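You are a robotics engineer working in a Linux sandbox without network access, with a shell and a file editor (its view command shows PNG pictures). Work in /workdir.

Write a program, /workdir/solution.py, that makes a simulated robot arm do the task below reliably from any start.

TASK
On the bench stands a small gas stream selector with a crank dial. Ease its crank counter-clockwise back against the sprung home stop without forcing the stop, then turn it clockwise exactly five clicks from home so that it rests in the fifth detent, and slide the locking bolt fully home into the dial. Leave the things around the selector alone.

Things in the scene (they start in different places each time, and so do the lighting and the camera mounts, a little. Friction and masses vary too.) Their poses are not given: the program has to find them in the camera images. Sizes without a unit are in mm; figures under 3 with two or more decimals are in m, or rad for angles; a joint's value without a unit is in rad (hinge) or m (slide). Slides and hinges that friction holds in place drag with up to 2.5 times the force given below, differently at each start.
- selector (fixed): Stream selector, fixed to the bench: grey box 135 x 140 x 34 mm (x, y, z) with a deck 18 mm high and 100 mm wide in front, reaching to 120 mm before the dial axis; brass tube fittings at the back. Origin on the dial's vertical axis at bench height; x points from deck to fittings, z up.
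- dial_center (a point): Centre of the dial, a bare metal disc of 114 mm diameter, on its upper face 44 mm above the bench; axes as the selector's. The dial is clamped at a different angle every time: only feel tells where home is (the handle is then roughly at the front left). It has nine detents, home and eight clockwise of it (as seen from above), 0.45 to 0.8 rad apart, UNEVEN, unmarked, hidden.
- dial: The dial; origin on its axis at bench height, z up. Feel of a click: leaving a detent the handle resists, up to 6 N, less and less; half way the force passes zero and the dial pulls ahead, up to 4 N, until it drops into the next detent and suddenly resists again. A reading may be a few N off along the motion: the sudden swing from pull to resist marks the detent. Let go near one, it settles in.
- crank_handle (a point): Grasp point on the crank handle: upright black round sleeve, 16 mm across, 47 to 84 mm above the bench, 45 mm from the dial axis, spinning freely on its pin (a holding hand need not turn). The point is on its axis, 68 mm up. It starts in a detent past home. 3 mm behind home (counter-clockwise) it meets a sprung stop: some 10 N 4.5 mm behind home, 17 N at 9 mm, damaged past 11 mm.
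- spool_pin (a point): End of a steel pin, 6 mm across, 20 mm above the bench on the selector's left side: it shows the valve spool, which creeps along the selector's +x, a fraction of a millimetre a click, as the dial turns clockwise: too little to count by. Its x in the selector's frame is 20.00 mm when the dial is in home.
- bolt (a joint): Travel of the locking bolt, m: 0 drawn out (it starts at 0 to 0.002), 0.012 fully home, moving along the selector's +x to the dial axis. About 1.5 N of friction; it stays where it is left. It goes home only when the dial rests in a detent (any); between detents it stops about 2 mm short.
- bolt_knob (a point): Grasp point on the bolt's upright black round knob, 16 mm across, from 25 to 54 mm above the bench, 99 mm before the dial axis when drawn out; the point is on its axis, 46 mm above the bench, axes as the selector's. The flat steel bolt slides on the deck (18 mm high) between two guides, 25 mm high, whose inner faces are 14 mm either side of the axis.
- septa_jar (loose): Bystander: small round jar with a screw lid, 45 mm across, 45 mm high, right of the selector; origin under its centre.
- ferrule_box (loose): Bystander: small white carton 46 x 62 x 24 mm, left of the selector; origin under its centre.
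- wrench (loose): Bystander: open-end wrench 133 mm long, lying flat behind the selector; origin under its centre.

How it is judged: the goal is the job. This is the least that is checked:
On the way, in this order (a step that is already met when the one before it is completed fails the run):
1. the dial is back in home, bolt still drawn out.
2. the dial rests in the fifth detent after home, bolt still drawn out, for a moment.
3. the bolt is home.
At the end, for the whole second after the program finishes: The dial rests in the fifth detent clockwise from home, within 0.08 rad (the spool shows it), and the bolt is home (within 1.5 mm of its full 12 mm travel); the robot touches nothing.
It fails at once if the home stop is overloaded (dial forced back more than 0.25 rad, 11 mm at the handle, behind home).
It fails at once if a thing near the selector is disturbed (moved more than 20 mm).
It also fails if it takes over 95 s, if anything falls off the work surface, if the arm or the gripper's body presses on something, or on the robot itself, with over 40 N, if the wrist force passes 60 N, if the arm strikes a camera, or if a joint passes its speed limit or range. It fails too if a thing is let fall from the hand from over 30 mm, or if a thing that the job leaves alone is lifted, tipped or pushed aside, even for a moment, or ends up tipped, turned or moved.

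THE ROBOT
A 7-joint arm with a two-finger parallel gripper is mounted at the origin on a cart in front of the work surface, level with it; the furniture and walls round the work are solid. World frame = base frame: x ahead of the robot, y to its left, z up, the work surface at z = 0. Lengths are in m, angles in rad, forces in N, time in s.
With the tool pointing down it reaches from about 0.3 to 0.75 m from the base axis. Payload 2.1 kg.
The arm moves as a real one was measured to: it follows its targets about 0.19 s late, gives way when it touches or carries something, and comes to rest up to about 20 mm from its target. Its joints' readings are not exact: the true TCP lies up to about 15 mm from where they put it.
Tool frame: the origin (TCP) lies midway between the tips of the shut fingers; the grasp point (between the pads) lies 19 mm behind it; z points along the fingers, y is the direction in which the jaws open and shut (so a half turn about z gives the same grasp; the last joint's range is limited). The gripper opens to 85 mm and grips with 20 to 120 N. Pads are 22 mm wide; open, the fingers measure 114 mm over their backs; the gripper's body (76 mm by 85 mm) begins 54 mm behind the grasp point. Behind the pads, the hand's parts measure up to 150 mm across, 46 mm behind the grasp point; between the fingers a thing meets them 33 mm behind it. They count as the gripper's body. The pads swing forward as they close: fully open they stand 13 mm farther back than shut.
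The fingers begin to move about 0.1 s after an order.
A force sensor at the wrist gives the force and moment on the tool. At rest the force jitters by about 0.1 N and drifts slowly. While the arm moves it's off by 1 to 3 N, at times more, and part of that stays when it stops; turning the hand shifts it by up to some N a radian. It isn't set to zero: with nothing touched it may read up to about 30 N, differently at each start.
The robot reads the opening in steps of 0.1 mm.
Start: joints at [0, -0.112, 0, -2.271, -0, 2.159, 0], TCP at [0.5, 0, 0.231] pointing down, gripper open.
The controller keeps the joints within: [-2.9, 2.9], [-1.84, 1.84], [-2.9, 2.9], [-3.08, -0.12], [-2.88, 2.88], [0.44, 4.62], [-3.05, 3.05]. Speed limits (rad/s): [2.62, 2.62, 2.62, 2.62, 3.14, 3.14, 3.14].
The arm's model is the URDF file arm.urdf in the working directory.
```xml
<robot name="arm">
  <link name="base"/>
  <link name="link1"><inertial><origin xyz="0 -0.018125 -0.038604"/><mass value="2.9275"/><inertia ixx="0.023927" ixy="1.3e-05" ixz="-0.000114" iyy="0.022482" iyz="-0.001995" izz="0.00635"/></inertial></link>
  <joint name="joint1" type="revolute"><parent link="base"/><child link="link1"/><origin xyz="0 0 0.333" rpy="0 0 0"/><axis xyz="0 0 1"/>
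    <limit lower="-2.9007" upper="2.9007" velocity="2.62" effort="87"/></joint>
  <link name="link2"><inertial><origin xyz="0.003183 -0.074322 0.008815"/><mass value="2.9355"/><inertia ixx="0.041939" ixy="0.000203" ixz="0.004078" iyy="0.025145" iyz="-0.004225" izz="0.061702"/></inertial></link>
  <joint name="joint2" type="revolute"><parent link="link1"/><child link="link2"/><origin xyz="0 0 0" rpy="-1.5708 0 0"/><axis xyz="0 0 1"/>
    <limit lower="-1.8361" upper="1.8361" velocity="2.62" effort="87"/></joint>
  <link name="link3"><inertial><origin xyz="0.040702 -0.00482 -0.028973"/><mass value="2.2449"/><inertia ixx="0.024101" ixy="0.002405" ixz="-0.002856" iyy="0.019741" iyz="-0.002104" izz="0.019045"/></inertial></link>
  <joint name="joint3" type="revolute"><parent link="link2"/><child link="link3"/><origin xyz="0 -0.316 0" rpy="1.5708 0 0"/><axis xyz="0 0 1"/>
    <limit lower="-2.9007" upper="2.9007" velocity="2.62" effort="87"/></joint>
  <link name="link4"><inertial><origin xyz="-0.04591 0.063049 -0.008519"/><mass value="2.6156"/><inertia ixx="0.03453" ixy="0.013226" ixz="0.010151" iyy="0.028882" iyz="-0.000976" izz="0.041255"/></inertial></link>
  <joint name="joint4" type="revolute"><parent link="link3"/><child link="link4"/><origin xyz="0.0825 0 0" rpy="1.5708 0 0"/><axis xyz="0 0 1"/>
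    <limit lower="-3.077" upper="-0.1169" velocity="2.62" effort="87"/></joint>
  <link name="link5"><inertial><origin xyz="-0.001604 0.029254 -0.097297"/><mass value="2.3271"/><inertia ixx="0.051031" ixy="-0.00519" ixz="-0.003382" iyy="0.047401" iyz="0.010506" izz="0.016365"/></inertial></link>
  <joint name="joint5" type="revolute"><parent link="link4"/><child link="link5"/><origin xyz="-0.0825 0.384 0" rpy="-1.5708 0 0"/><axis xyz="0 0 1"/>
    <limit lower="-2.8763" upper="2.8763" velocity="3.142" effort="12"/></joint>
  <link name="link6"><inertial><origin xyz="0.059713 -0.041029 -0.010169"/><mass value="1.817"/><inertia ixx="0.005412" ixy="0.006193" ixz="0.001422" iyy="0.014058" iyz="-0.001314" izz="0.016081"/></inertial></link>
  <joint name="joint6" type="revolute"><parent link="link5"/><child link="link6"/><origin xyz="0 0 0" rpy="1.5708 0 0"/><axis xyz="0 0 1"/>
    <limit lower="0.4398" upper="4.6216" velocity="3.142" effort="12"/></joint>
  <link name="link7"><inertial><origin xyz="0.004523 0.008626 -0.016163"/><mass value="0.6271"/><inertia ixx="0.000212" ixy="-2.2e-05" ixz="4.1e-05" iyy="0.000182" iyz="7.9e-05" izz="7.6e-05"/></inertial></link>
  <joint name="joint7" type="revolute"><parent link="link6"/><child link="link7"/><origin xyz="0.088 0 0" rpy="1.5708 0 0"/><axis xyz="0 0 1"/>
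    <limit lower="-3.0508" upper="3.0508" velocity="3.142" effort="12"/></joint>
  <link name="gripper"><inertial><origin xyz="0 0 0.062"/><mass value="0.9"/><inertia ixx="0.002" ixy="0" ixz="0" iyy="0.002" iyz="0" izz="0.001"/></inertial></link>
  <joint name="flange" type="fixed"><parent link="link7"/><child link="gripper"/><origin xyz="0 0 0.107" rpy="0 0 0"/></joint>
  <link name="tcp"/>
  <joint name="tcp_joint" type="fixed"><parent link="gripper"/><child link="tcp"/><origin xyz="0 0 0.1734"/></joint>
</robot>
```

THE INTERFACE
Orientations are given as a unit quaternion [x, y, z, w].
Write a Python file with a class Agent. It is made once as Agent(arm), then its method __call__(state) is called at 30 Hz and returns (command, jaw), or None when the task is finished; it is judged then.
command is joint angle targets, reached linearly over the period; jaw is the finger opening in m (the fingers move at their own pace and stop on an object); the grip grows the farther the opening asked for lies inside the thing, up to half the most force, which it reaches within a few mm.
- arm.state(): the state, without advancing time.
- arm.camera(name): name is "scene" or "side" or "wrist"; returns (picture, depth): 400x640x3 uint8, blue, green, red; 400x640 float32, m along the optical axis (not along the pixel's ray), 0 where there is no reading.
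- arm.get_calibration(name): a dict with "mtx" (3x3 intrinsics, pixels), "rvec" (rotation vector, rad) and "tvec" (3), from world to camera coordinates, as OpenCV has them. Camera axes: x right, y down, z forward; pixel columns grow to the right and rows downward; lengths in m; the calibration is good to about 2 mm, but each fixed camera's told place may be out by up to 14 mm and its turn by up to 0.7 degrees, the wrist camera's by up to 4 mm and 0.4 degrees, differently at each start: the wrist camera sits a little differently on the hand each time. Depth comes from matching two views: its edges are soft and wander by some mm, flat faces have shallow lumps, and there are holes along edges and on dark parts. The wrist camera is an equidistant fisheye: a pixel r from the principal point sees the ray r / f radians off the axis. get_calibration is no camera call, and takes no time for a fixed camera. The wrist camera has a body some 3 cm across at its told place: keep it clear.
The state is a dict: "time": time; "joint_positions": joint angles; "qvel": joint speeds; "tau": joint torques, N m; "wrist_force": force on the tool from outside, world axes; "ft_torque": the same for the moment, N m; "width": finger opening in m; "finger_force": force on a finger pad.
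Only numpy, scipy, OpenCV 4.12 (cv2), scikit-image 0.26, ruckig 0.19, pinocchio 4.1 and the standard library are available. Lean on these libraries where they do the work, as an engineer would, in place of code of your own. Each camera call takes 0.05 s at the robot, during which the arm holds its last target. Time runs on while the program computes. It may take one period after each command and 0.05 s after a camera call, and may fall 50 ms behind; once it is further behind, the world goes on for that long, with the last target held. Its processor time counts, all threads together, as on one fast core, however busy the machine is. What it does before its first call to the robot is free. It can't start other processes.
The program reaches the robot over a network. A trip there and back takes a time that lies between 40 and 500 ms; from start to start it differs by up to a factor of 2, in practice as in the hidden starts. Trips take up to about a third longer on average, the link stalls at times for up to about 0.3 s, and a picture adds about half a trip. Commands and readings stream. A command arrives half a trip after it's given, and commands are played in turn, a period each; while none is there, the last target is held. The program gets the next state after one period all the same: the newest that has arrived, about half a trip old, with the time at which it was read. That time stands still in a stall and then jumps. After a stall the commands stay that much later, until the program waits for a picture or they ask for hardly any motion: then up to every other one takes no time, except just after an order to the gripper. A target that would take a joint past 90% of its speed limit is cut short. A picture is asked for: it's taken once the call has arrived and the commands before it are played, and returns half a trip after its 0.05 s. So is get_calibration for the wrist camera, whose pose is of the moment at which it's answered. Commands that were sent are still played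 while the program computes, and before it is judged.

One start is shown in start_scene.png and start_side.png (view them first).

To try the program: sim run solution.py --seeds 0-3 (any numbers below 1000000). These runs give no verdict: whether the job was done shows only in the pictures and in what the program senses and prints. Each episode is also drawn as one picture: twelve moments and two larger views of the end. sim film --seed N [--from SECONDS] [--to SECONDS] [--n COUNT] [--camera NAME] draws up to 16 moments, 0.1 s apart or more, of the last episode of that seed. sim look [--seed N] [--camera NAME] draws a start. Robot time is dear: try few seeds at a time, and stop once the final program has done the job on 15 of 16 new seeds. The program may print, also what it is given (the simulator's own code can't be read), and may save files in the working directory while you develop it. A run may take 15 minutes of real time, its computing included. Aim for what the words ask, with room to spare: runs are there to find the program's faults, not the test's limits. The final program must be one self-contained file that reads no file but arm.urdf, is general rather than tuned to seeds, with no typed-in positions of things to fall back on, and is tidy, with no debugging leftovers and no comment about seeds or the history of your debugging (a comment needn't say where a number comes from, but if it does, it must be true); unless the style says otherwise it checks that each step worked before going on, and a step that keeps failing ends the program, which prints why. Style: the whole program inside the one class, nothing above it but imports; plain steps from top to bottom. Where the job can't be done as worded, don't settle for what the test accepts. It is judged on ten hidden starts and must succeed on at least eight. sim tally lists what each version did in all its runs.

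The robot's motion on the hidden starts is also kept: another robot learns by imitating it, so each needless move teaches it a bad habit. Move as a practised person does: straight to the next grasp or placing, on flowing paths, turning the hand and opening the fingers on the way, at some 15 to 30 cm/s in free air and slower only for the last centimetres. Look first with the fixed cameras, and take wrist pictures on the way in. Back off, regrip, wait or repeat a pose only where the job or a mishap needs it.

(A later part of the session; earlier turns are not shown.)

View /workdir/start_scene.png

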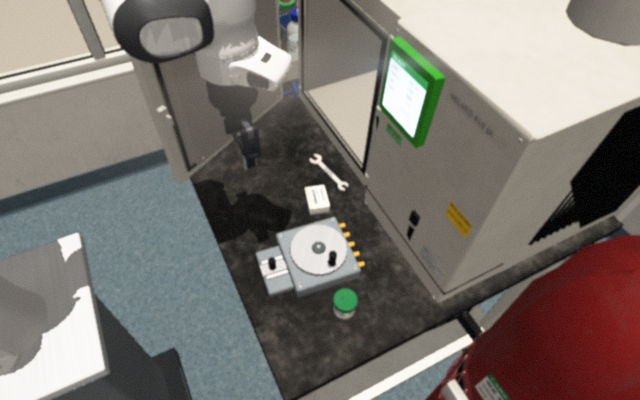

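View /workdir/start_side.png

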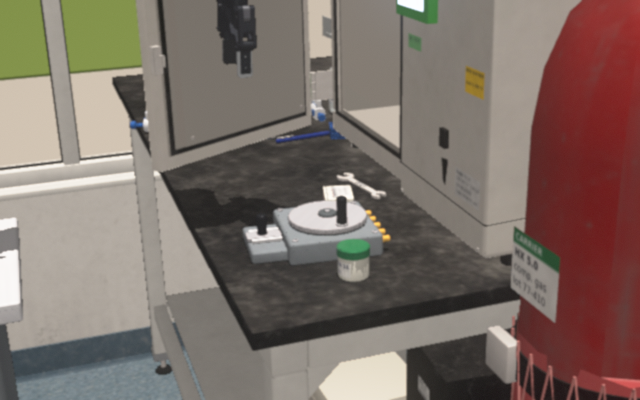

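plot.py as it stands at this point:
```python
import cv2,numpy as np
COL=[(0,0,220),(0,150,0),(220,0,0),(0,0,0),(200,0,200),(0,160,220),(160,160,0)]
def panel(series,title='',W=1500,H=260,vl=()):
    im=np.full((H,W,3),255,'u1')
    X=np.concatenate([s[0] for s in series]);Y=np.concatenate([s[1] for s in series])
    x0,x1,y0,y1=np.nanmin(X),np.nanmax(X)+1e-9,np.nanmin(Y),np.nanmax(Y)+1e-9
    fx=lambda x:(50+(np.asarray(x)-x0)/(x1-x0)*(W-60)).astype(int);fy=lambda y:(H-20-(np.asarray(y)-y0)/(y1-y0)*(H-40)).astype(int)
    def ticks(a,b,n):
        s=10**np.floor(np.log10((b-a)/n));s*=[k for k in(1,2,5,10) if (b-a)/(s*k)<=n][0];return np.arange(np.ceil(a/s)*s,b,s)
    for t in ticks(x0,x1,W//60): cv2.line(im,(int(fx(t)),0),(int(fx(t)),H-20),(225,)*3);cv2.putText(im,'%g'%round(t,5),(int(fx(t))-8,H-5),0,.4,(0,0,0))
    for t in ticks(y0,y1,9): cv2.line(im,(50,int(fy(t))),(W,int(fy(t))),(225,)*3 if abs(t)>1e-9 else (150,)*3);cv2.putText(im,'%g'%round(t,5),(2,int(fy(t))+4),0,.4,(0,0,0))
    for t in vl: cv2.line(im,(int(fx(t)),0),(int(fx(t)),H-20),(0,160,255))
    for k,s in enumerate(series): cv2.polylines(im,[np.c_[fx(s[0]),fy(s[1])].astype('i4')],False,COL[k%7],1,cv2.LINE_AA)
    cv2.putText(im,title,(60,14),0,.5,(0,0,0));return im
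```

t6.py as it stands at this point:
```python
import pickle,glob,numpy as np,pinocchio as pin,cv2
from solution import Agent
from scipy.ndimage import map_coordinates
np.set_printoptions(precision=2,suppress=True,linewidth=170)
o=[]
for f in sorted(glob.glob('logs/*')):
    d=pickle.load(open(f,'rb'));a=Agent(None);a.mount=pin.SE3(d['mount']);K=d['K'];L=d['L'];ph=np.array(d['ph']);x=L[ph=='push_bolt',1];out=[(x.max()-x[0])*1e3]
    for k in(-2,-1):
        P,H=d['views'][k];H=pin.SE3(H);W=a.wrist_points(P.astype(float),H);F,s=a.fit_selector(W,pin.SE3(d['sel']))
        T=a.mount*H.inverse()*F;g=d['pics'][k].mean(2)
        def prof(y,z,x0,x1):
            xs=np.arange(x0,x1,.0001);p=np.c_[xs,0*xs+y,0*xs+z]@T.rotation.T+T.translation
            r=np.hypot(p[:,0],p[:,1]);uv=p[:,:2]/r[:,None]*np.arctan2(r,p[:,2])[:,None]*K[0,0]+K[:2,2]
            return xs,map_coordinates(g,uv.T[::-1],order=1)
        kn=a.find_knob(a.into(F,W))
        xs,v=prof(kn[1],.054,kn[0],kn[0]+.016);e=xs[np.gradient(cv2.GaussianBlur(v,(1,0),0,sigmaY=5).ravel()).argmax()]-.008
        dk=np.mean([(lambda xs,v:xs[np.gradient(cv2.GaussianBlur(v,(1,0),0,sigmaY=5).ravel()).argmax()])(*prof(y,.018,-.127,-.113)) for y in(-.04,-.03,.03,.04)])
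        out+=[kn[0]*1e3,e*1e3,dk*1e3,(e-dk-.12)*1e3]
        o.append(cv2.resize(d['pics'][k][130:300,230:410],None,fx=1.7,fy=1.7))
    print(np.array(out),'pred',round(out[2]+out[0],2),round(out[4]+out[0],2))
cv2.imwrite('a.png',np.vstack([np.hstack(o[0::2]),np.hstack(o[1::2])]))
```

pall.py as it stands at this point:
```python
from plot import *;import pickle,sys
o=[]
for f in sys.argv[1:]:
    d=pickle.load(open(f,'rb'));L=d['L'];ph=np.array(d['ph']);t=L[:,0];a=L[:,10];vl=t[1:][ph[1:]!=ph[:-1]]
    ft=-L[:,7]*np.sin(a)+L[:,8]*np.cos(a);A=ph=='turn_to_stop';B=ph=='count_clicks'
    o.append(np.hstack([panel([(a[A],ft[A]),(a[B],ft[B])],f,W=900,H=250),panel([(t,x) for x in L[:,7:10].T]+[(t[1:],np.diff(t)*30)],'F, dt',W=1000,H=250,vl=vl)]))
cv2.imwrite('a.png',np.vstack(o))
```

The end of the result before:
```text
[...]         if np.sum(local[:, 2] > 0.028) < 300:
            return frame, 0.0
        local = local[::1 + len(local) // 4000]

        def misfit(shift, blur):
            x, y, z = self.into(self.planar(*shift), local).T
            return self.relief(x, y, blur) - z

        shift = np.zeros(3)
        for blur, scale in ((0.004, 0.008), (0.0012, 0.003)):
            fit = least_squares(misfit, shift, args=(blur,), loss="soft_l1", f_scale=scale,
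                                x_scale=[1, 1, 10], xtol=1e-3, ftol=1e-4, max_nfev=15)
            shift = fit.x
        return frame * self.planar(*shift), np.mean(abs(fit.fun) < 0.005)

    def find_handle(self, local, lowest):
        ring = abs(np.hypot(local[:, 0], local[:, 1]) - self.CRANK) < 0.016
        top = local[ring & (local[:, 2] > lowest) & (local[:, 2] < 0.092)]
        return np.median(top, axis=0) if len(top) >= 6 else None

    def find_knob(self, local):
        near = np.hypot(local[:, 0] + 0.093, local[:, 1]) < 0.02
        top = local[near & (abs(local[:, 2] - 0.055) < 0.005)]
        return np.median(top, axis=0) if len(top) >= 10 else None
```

```bash
cd /workdir; cat > p3.py <<'E'
from plot import *;import pickle,glob
o=[];sp=[];cl=[]
for f in sorted(glob.glob('logs/*')):
    d=pickle.load(open(f,'rb'));L=d['L'];ph=np.array(d['ph']);k=np.r_[True,np.diff(L[:,0])>0];L=L[k];ph=ph[k];t=L[:,0]
    v=np.linalg.norm(L[2:,1:4]-L[:-2,1:4],axis=1)/(t[2:]-t[:-2]);sp.append((t[1:-1],v*100))
    m=ph=='grasp_knob';p=L[m,1:4];cl.append((np.linalg.norm(p[:,:2]-p[0,:2],axis=1)*1e3,p[:,2]*1e3))
cv2.imwrite('a.png',np.vstack([panel(sp[:1],'cm/s'),panel(sp[3:4],'cm/s'),panel(cl,'height vs distance from handle',H=400)]))
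E
python p3.py; sim run solution.py --seeds 100-107
```

View /workdir/a.png

```text
seed 100: ran (24.37 s, 0.07 s of it while the program computed)
  peaks (forces smoothed over 0.04 s; joint_speed as a share of its limit): {'wrist_N': 12.16, 'joint_speed': 0.39}
  printed:
    Clicks felt at [0.62 1.13 1.87 2.46 3.11] rad from home.
    Bolt pushed 11.1 mm, to -0.0 mm from home.
    Done.
seed 101: ran (21.63 s, 0.11 s of it while the program computed)
  peaks (forces smoothed over 0.04 s; joint_speed as a share of its limit): {'wrist_N': 12.58, 'joint_speed': 0.41}
  printed:
    Clicks felt at [0.63 1.13 1.86 2.46 3.11] rad from home.
    Bolt pushed 11.0 mm, to 0.3 mm from home.
    Done.
seed 102: ran (23.3 s, 0.12 s of it while the program computed)
  peaks (forces smoothed over 0.04 s; joint_speed as a share of its limit): {'wrist_N': 12.44, 'joint_speed': 0.4}
  printed:
    Clicks felt at [0.62 1.12 1.82 2.4  3.  ] rad from home.
    Bolt pushed 10.5 mm, to -0.1 mm from home.
    Done.
seed 103: ran (19.92 s, 0.12 s of it while the program computed)
  peaks (forces smoothed over 0.04 s; joint_speed as a share of its limit): {'wrist_N': 12.95, 'joint_speed': 0.41}
  printed:
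    Clicks felt at [0.65 1.16 1.88 2.45 3.15] rad from home.
    Bolt pushed 10.7 mm, to 0.2 mm from home.
    Done.
seed 104: ran (20.47 s, 0.05 s of it while the program computed)
  peaks (forces smoothed over 0.04 s; joint_speed as a share of its limit): {'wrist_N': 12.07, 'joint_speed': 0.4}
  printed:
    Clicks felt at [0.6  1.09 1.81 2.38 3.08] rad from home.
    Bolt pushed 10.9 mm, to 0.1 mm from home.
    Done.
seed 105: ran (21.7 s, 0.07 s of it while the program computed)
  peaks (forces smoothed over 0.04 s; joint_speed as a share of its limit): {'wrist_N': 12.6, 'joint_speed': 0.41}
  printed:
    Clicks felt at [0.62 1.11 1.84 2.41 3.09] rad from home.
    Bolt pushed 10.3 mm, to 0.6 mm from home.
    Done.
seed 106: ran (23.98 s, 0.07 s of it while the program computed)
  peaks (forces smoothed over 0.04 s; joint_speed as a share of its limit): {'wrist_N': 13.11, 'joint_speed': 0.42}
  printed:
    Clicks felt at [0.64 1.14 1.86 2.42 3.08] rad from home.
    Bolt pushed 10.3 mm, to 0.8 mm from home.
    Done.
seed 107: ran (20.57 s, 0.06 s of it while the program computed)
  peaks (forces smoothed over 0.04 s; joint_speed as a share of its limit): {'wrist_N': 12.45, 'joint_speed': 0.4}
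  printed:
    Clicks felt at [0.63 1.13 1.86 2.43 3.12] rad from home.
    Bolt pushed 9.5 mm, to 0.7 mm from home.
    Done.
seed 100 drawn, picture: /workdir/pics/film_25_100.png
seed 101 drawn, picture: /workdir/pics/film_25_101.png
seed 102 drawn, picture: /workdir/pics/film_25_102.png
seed 103 drawn, picture: /workdir/pics/film_25_103.png
seed 104 drawn, picture: /workdir/pics/film_25_104.png
seed 105 drawn, picture: /workdir/pics/film_25_105.png
seed 106 drawn, picture: /workdir/pics/film_25_106.png
seed 107 drawn, picture: /workdir/pics/film_25_107.png
8 run
```

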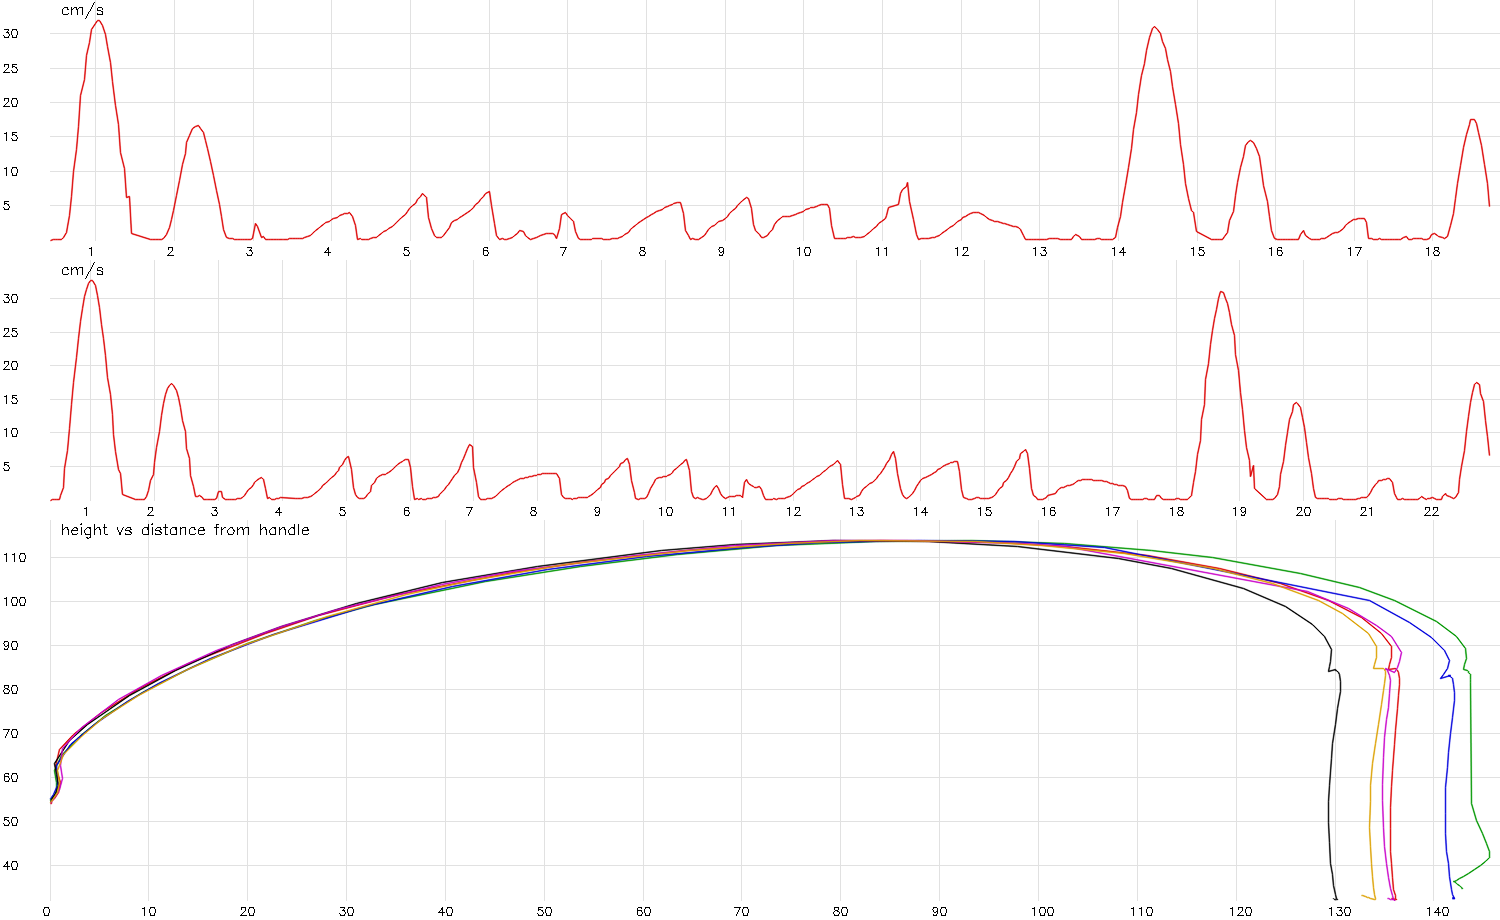

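```bash
cd /workdir; mv logs/* old; cat solution.py wrap_tail.py > dev.py; sim run dev.py --seeds 107; sim run dev.py --seeds 102; python t6.py; cp a.png b.png; python pall.py logs/*; python - <<'E'
import pickle,glob,numpy as np
np.set_printoptions(precision=2,suppress=True,linewidth=150)
d=pickle.load(open(sorted(glob.glob('logs/*'))[0],'rb'));L=d['L'];ph=np.array(d['ph']);i=np.nonzero(ph=='push_bolt')[0]
for k in range(i[0]-12,i[-1]+6): print(ph[k],round(L[k,0],2),L[k,1:4]*1e3,L[k,7:10],round(L[k,12]*1e3,1))
E
```

View /workdir/a.png

View /workdir/pics/film_25_107.png

```text
seed 107: ran (20.71 s, 0.06 s of it while the program computed)
  peaks (forces smoothed over 0.04 s; joint_speed as a share of its limit): {'wrist_N': 12.45, 'joint_speed': 0.4}
  printed:
    Clicks felt at [0.63 1.13 1.86 2.43 3.12] rad from home.
    Bolt pushed 9.5 mm, to 0.7 mm from home.
    Done.
    end knob [-0.0882  0.0006  0.054 ]
    LOG logs/1799214341_1743.pkl
seed 107 drawn, picture: /workdir/pics/film_26_107.png
1 run
seed 102: ran (24.33 s, 0.12 s of it while the program computed)
  peaks (forces smoothed over 0.04 s; joint_speed as a share of its limit): {'wrist_N': 12.4, 'joint_speed': 0.4}
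  printed:
    Clicks felt at [0.62 1.12 1.84 2.42 3.07] rad from home.
    Bolt pushed 10.3 mm, to -0.4 mm from home.
    Done.
    end knob [-0.0888 -0.0002  0.0539]
    LOG logs/1799214369_1762.pkl
seed 102 drawn, picture: /workdir/pics/film_27_102.png
1 run
[   9.64  -99.14  -99.14 -119.23  -99.92  -88.18  -87.88 -118.53  -89.35] pred -89.51 -90.28
[  10.4   -98.91  -99.31 -122.03  -97.29  -88.81  -86.71 -121.15  -85.56] pred -88.91 -86.89
grasp_knob 16.22 [-99.25   0.1   32.39] [ 0.32 -0.31  0.77] 45.0
grasp_knob 16.24 [-99.25   0.1   32.39] [ 0.11 -0.1   0.55] 45.0
grasp_knob 16.28 [-99.25   0.1   32.4 ] [ 0.54 -0.55  0.85] 45.0
grasp_knob 16.32 [-99.25   0.1   32.39] [ 0.5  -0.06  0.66] 45.0
grasp_knob 16.36 [-99.25   0.1   32.39] [0.01 0.1  0.92] 43.5
grasp_knob 16.38 [-99.25   0.1   32.39] [ 0.28 -0.17  0.79] 40.2
grasp_knob 16.42 [-99.25   0.1   32.39] [ 0.2  -0.08  1.09] 35.5
grasp_knob 16.46 [-99.25   0.1   32.39] [ 0.3  -0.22  0.33] 29.2
grasp_knob 16.49 [-99.25   0.1   32.39] [ 0.21 -0.15  1.05] 24.3
grasp_knob 16.52 [-99.25   0.1   32.39] [0.36 0.13 0.51] 19.3
grasp_knob 16.56 [-99.18   0.39  32.37] [-3.44  9.48  8.23] 14.5
grasp_knob 16.59 [-98.55   1.11  32.62] [-0.5  -3.98  1.04] 13.7
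push_bolt 16.62 [-98.51   0.82  32.69] [ 1.22  1.08 -0.22] 13.7
push_bolt 16.65 [-98.54   0.82  32.63] [0.33 0.87 1.24] 13.7
push_bolt 16.68 [-98.53   0.86  32.62] [0.43 0.26 1.46] 13.7
push_bolt 16.72 [-98.53   0.86  32.63] [-0.    0.28  1.39] 13.7
push_bolt 16.76 [-98.53   0.86  32.62] [-0.01  0.25  1.29] 13.7
push_bolt 16.78 [-98.53   0.86  32.62] [0.25 0.24 1.16] 13.7
push_bolt 16.82 [-98.47   0.86  32.66] [-0.75  0.2   1.28] 13.7
push_bolt 16.86 [-98.41   0.85  32.64] [-2.16  0.54  2.82] 13.7
push_bolt 16.88 [-98.39   0.85  32.64] [-2.15  0.54  3.07] 13.7
push_bolt 16.92 [-98.27   0.86  32.68] [-2.16  0.43  1.81] 13.7
push_bolt 16.95 [-98.18   0.86  32.67] [-2.31  0.59  2.38] 13.7
push_bolt 16.99 [-98.08   0.87  32.68] [-2.51  0.29  2.07] 13.7
push_bolt 17.02 [-98.01   0.86  32.71] [-2.26 -0.03  1.37] 13.7
push_bolt 17.04 [-97.87   0.85  32.72] [-2.51  0.07  1.38] 13.7
push_bolt 17.08 [-97.37   0.81  32.72] [-2.55  0.47  1.9 ] 13.7
push_bolt 17.12 [-96.74   0.8   32.73] [-2.65  0.27  1.91] 13.7
push_bolt 17.15 [-95.94   0.77  32.74] [-2.38 -0.37  1.84] 13.7
push_bolt 17.18 [-95.04   0.74  32.74] [-2.87  0.31  1.75] 13.7
push_bolt 17.22 [-94.07   0.72  32.75] [-2.89  0.46  1.62] 13.7
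push_bolt 17.26 [-92.79   0.69  32.76] [-2.57  0.11  1.59] 13.7
push_bolt 17.28 [-92.01   0.67  32.76] [-2.78  0.08  1.72] 13.7
push_bolt 17.32 [-90.69   0.63  32.78] [-2.81  0.04  1.6 ] 13.7
push_bolt 17.34 [-90.16   0.62  32.78] [-2.47  0.4   1.45] 13.7
push_bolt 17.38 [-88.88   0.59  32.79] [-7.33 -0.43  6.61] 13.7
push_bolt 17.42 [-88.98   0.6   32.75] [-6.28  0.08  6.45] 13.7
push_bolt 17.46 [-89.01   0.55  32.9 ] [-4.68 -0.17  1.16] 13.7
push_bolt 17.48 [-89.03   0.52  32.82] [-6.34  0.22  4.26] 13.7
push_bolt 17.52 [-89.03   0.49  32.84] [-6.56  0.54  4.07] 13.7
push_bolt 17.55 [-89.03   0.5   32.89] [-6.18  0.04  2.58] 13.7
push_bolt 17.59 [-89.04   0.48  32.85] [-7.55  0.18  4.89] 13.7
push_bolt 17.62 [-89.04   0.46  32.86] [-7.84  0.53  4.81] 13.7
push_bolt 17.65 [-89.03   0.46  32.91] [-7.79  0.13  3.8 ] 13.7
push_bolt 17.69 [-89.04   0.44  32.89] [-9.04  0.27  5.01] 13.7
push_bolt 17.73 [-89.04   0.43  32.91] [-9.43  0.43  4.84] 13.7
push_bolt 17.75 [-89.04   0.42  32.92] [-9.65  0.01  4.77] 13.7
push_bolt 17.79 [-89.04   0.4   32.93] [-10.2    0.29   5.38] 13.7
push_bolt 17.82 [-89.04   0.39  32.94] [-10.92   0.24   5.07] 13.7
push_bolt 17.85 [-89.04   0.38  32.95] [-11.25   0.15   4.96] 13.7
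push_bolt 17.88 [-89.04   0.36  32.96] [-12.09   0.11   5.62] 13.7
push_bolt 17.92 [-89.08   0.34  32.96] [-11.37   0.68   5.45] 13.7
push_bolt 17.95 [-89.16   0.35  32.94] [-10.3    0.41   4.43] 13.7
push_bolt 17.99 [-89.41   0.45  32.87] [-4.74 -1.37  2.47] 13.7
push_bolt 18.02 [-89.39   0.45  32.93] [-3.53 -1.   -0.11] 13.7
push_bolt 18.06 [-89.42   0.44  32.81] [-1.62  0.36  1.47] 13.7
withdraw 18.08 [-89.41   0.44  32.79] [-0.9   0.78  1.64] 13.7
withdraw 18.12 [-89.32   0.54  32.79] [ 0.11 -0.04 -0.75] 13.7
withdraw 18.16 [-89.19   0.61  32.73] [-1.31 -0.46  2.  ] 13.7
withdraw 18.18 [-89.12   0.63  32.71] [-2.36 -0.36  2.98] 13.7
withdraw 18.23 [-89.06   0.62  32.73] [-3.06 -0.59  3.52] 13.7
```

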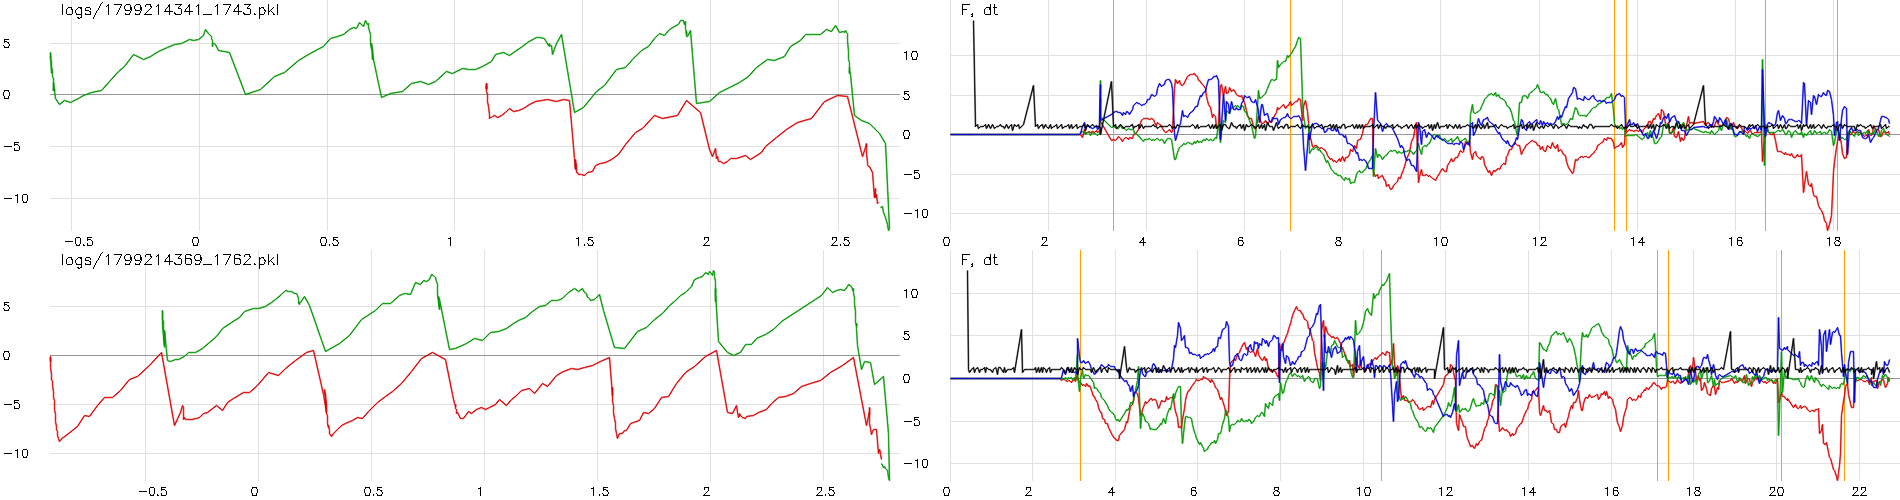

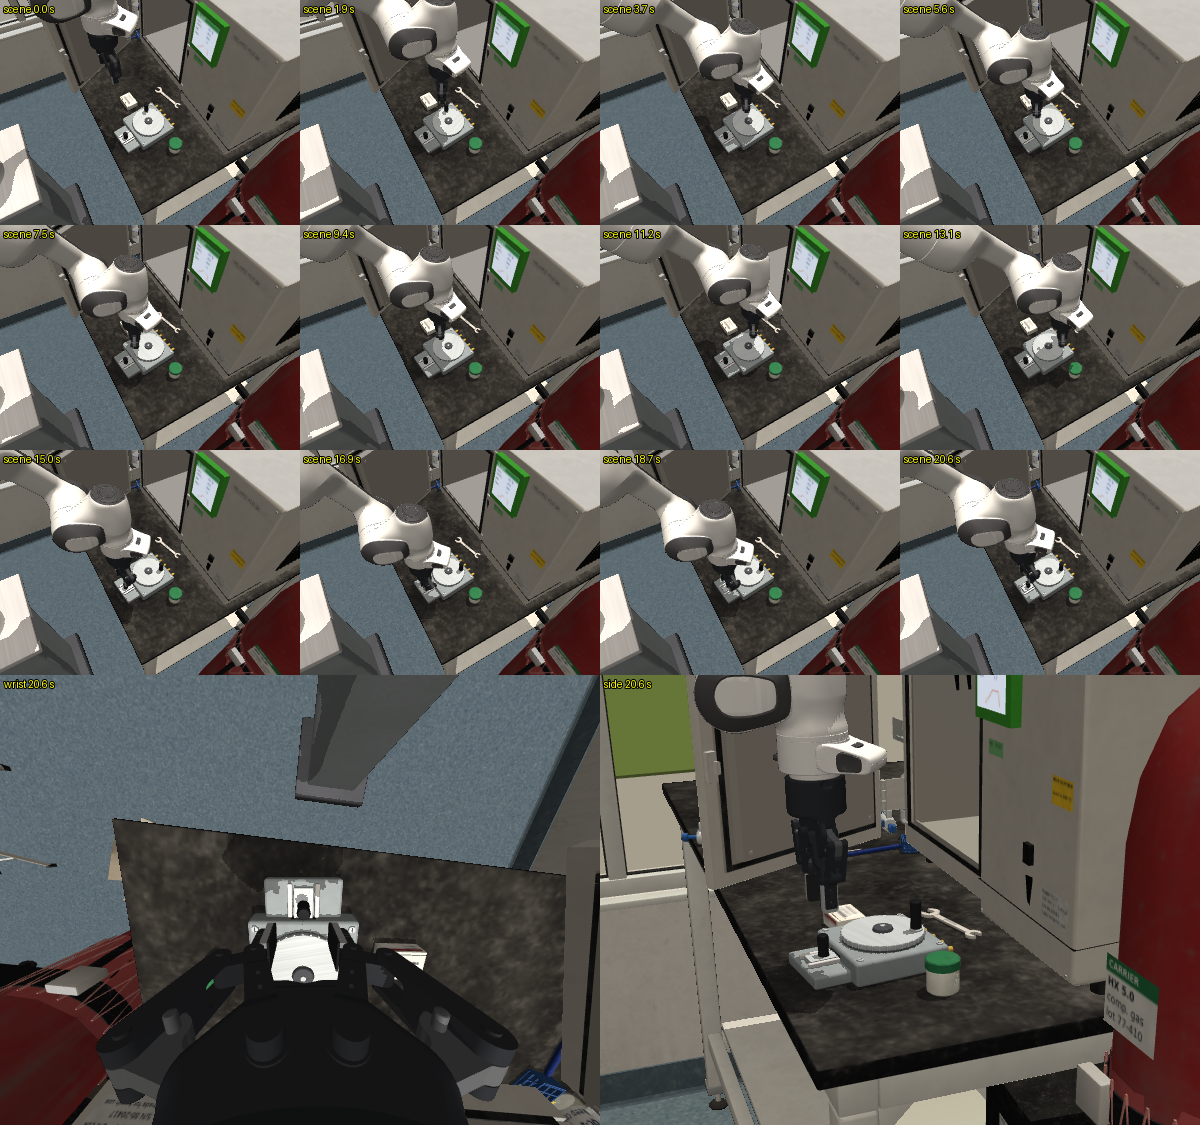

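```bash
cd /workdir; python - <<'E'
import cv2,numpy as np
a,b=[cv2.imread('pics/film_%d_102.png'%k)[860:1010,790:990] for k in(25,27)]
cv2.imwrite('b.png',cv2.resize(np.hstack([a,b,cv2.absdiff(a,b)*3]),None,fx=3,fy=3,interpolation=cv2.INTER_NEAREST))
E
sim run solution.py --seeds 108-115
```

View /workdir/b.png

```text
seed 108: ran (20.73 s, 0.12 s of it while the program computed)
  peaks (forces smoothed over 0.04 s; joint_speed as a share of its limit): {'wrist_N': 11.84, 'joint_speed': 0.41}
  printed:
    Clicks felt at [0.6  1.09 1.81 2.44 3.08] rad from home.
    Bolt pushed 10.1 mm, to 0.6 mm from home.
    Done.
seed 109: ran (23.99 s, 0.07 s of it while the program computed)
  peaks (forces smoothed over 0.04 s; joint_speed as a share of its limit): {'wrist_N': 12.09, 'joint_speed': 0.41}
  printed:
    Clicks felt at [0.63 1.12 1.88 2.5  3.14] rad from home.
    Bolt pushed 10.7 mm, to 0.1 mm from home.
    Done.
seed 110: ran (21.32 s, 0.07 s of it while the program computed)
  peaks (forces smoothed over 0.04 s; joint_speed as a share of its limit): {'wrist_N': 12.5, 'joint_speed': 0.41}
  printed:
    Clicks felt at [0.61 1.1  1.82 2.44 3.09] rad from home.
    Bolt pushed 11.0 mm, to 0.5 mm from home.
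    Done.
seed 111: ran (20.21 s, 0.13 s of it while the program computed)
  peaks (forces smoothed over 0.04 s; joint_speed as a share of its limit): {'wrist_N': 12.22, 'joint_speed': 0.4}
  printed:
    Clicks felt at [0.59 1.09 1.81 2.45 3.12] rad from home.
    Bolt pushed 11.1 mm, to 0.9 mm from home.
    Done.
seed 112: ran (20.2 s, 0.1 s of it while the program computed)
  peaks (forces smoothed over 0.04 s; joint_speed as a share of its limit): {'wrist_N': 11.79, 'joint_speed': 0.37}
  printed:
    Clicks felt at [0.59 1.09 1.86 2.47 3.19] rad from home.
    Bolt pushed 10.7 mm, to -0.8 mm from home.
    Done.
seed 113: ran (23.59 s, 0.05 s of it while the program computed)
  peaks (forces smoothed over 0.04 s; joint_speed as a share of its limit): {'wrist_N': 12.09, 'joint_speed': 0.4}
  printed:
    Clicks felt at [0.63 1.14 1.87 2.49 3.11] rad from home.
    Bolt pushed 10.2 mm, to -0.1 mm from home.
    Done.
seed 114: ran (22.92 s, 0.05 s of it while the program computed)
  peaks (forces smoothed over 0.04 s; joint_speed as a share of its limit): {'wrist_N': 12.42, 'joint_speed': 0.41}
  printed:
    Clicks felt at [0.65 1.15 1.85 2.39 3.05] rad from home.
    Bolt pushed 10.6 mm, to -0.6 mm from home.
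    Done.
seed 115: ran (22.65 s, 0.06 s of it while the program computed)
  peaks (forces smoothed over 0.04 s; joint_speed as a share of its limit): {'wrist_N': 12.5, 'joint_speed': 0.41}
  printed:
    Clicks felt at [0.64 1.12 1.86 2.47 3.09] rad from home.
    Bolt pushed 10.5 mm, to 0.4 mm from home.
    Done.
seed 108 drawn, picture: /workdir/pics/film_35_108.png
seed 109 drawn, picture: /workdir/pics/film_35_109.png
seed 110 drawn, picture: /workdir/pics/film_35_110.png
seed 111 drawn, picture: /workdir/pics/film_35_111.png
seed 112 drawn, picture: /workdir/pics/film_35_112.png
seed 113 drawn, picture: /workdir/pics/film_35_113.png
seed 114 drawn, picture: /workdir/pics/film_35_114.png
seed 115 drawn, picture: /workdir/pics/film_35_115.png
8 run
```

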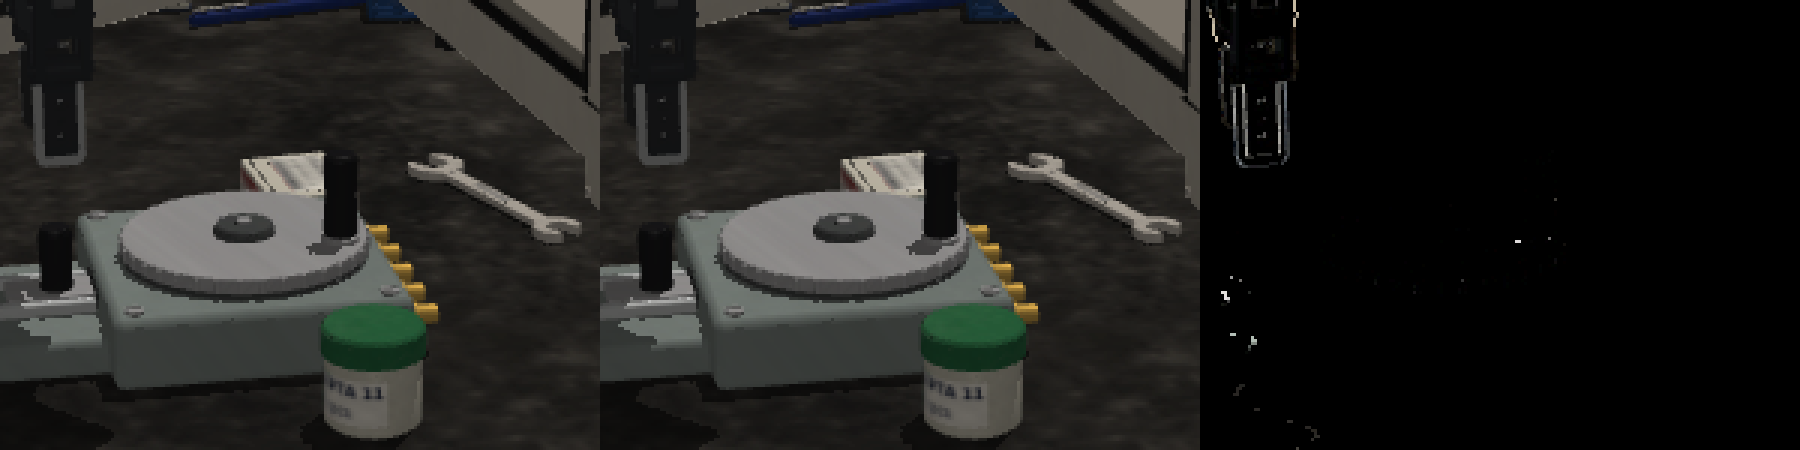

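```bash
cd /workdir; python - <<'E'
import cv2,numpy as np
o=[]
for s in range(100,116):
    im=cv2.imread('pics/film_%d_%d.png'%(25 if s<108 else 35,s))
    a=im[60:190,90:220];b=im[510:640,990:1120]
    o.append(np.hstack([cv2.resize(a,(150,150)),cv2.resize(b,(150,150)),im[870:1020,780:990]]))
cv2.imwrite('b.png',np.vstack([np.hstack(o[i:i+4]) for i in range(0,16,4)]))
E
sim tally; grep -n "DBG\|seed" solution.py; mkdir -p dev; mv *.py a.png b.png c.png data logs old dev/; mv dev/solution.py .; rm -rf __pycache__; ls
```

View /workdir/dev/b.png

```text
version 1, cap.py: 6 runs, on seeds 0-5; peak wrist force 0 N, highest fall 0 mm, largest shift of a thing to be left alone 0 mm
version 2, e1.py: 1 runs, on seeds 0; peak wrist force 2 N, highest fall 0 mm, largest shift of a thing to be left alone 0 mm
version 3, dev.py: 1 runs, on seeds 0; peak wrist force 16 N, highest fall 0 mm, largest shift of a thing to be left alone 0 mm
version 4, dev.py: 3 runs, on seeds 0-2; peak wrist force 13 N, highest fall 0 mm, largest shift of a thing to be left alone 0 mm
version 5, dev.py: 6 runs, on seeds 3-8; peak wrist force 13 N, highest fall 0 mm, largest shift of a thing to be left alone 0 mm
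version 6, solution.py as it stands: 16 runs, on seeds 100-115; peak wrist force 13 N, highest fall 0 mm, largest shift of a thing to be left alone 0 mm
version 7, dev.py: 2 runs, on seeds 102,107; peak wrist force 12 N, highest fall 0 mm, largest shift of a thing to be left alone 0 mm
arm.urdf
dev
pics
solution.py
start_scene.png
start_side.png
```

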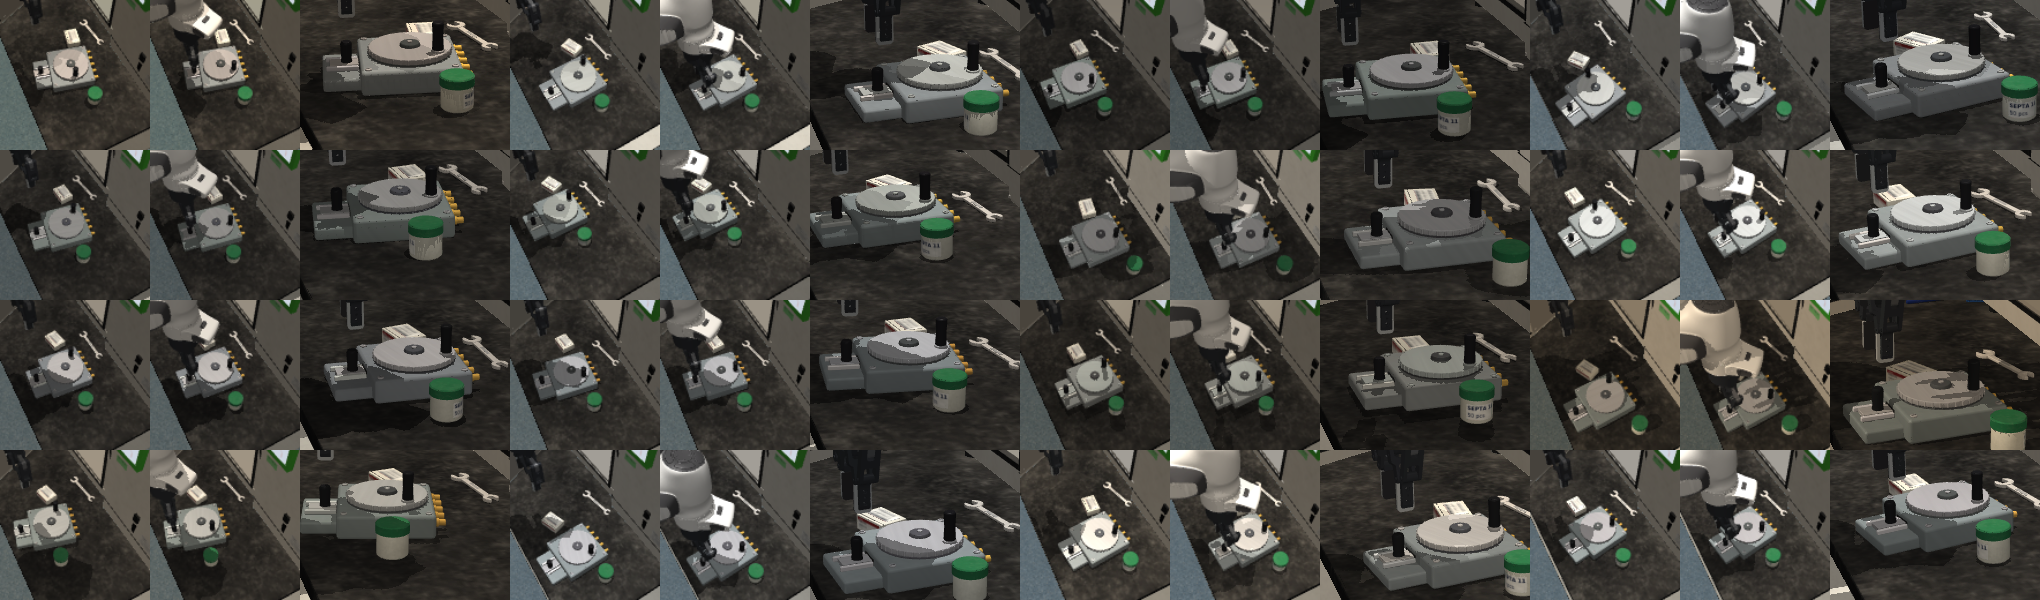

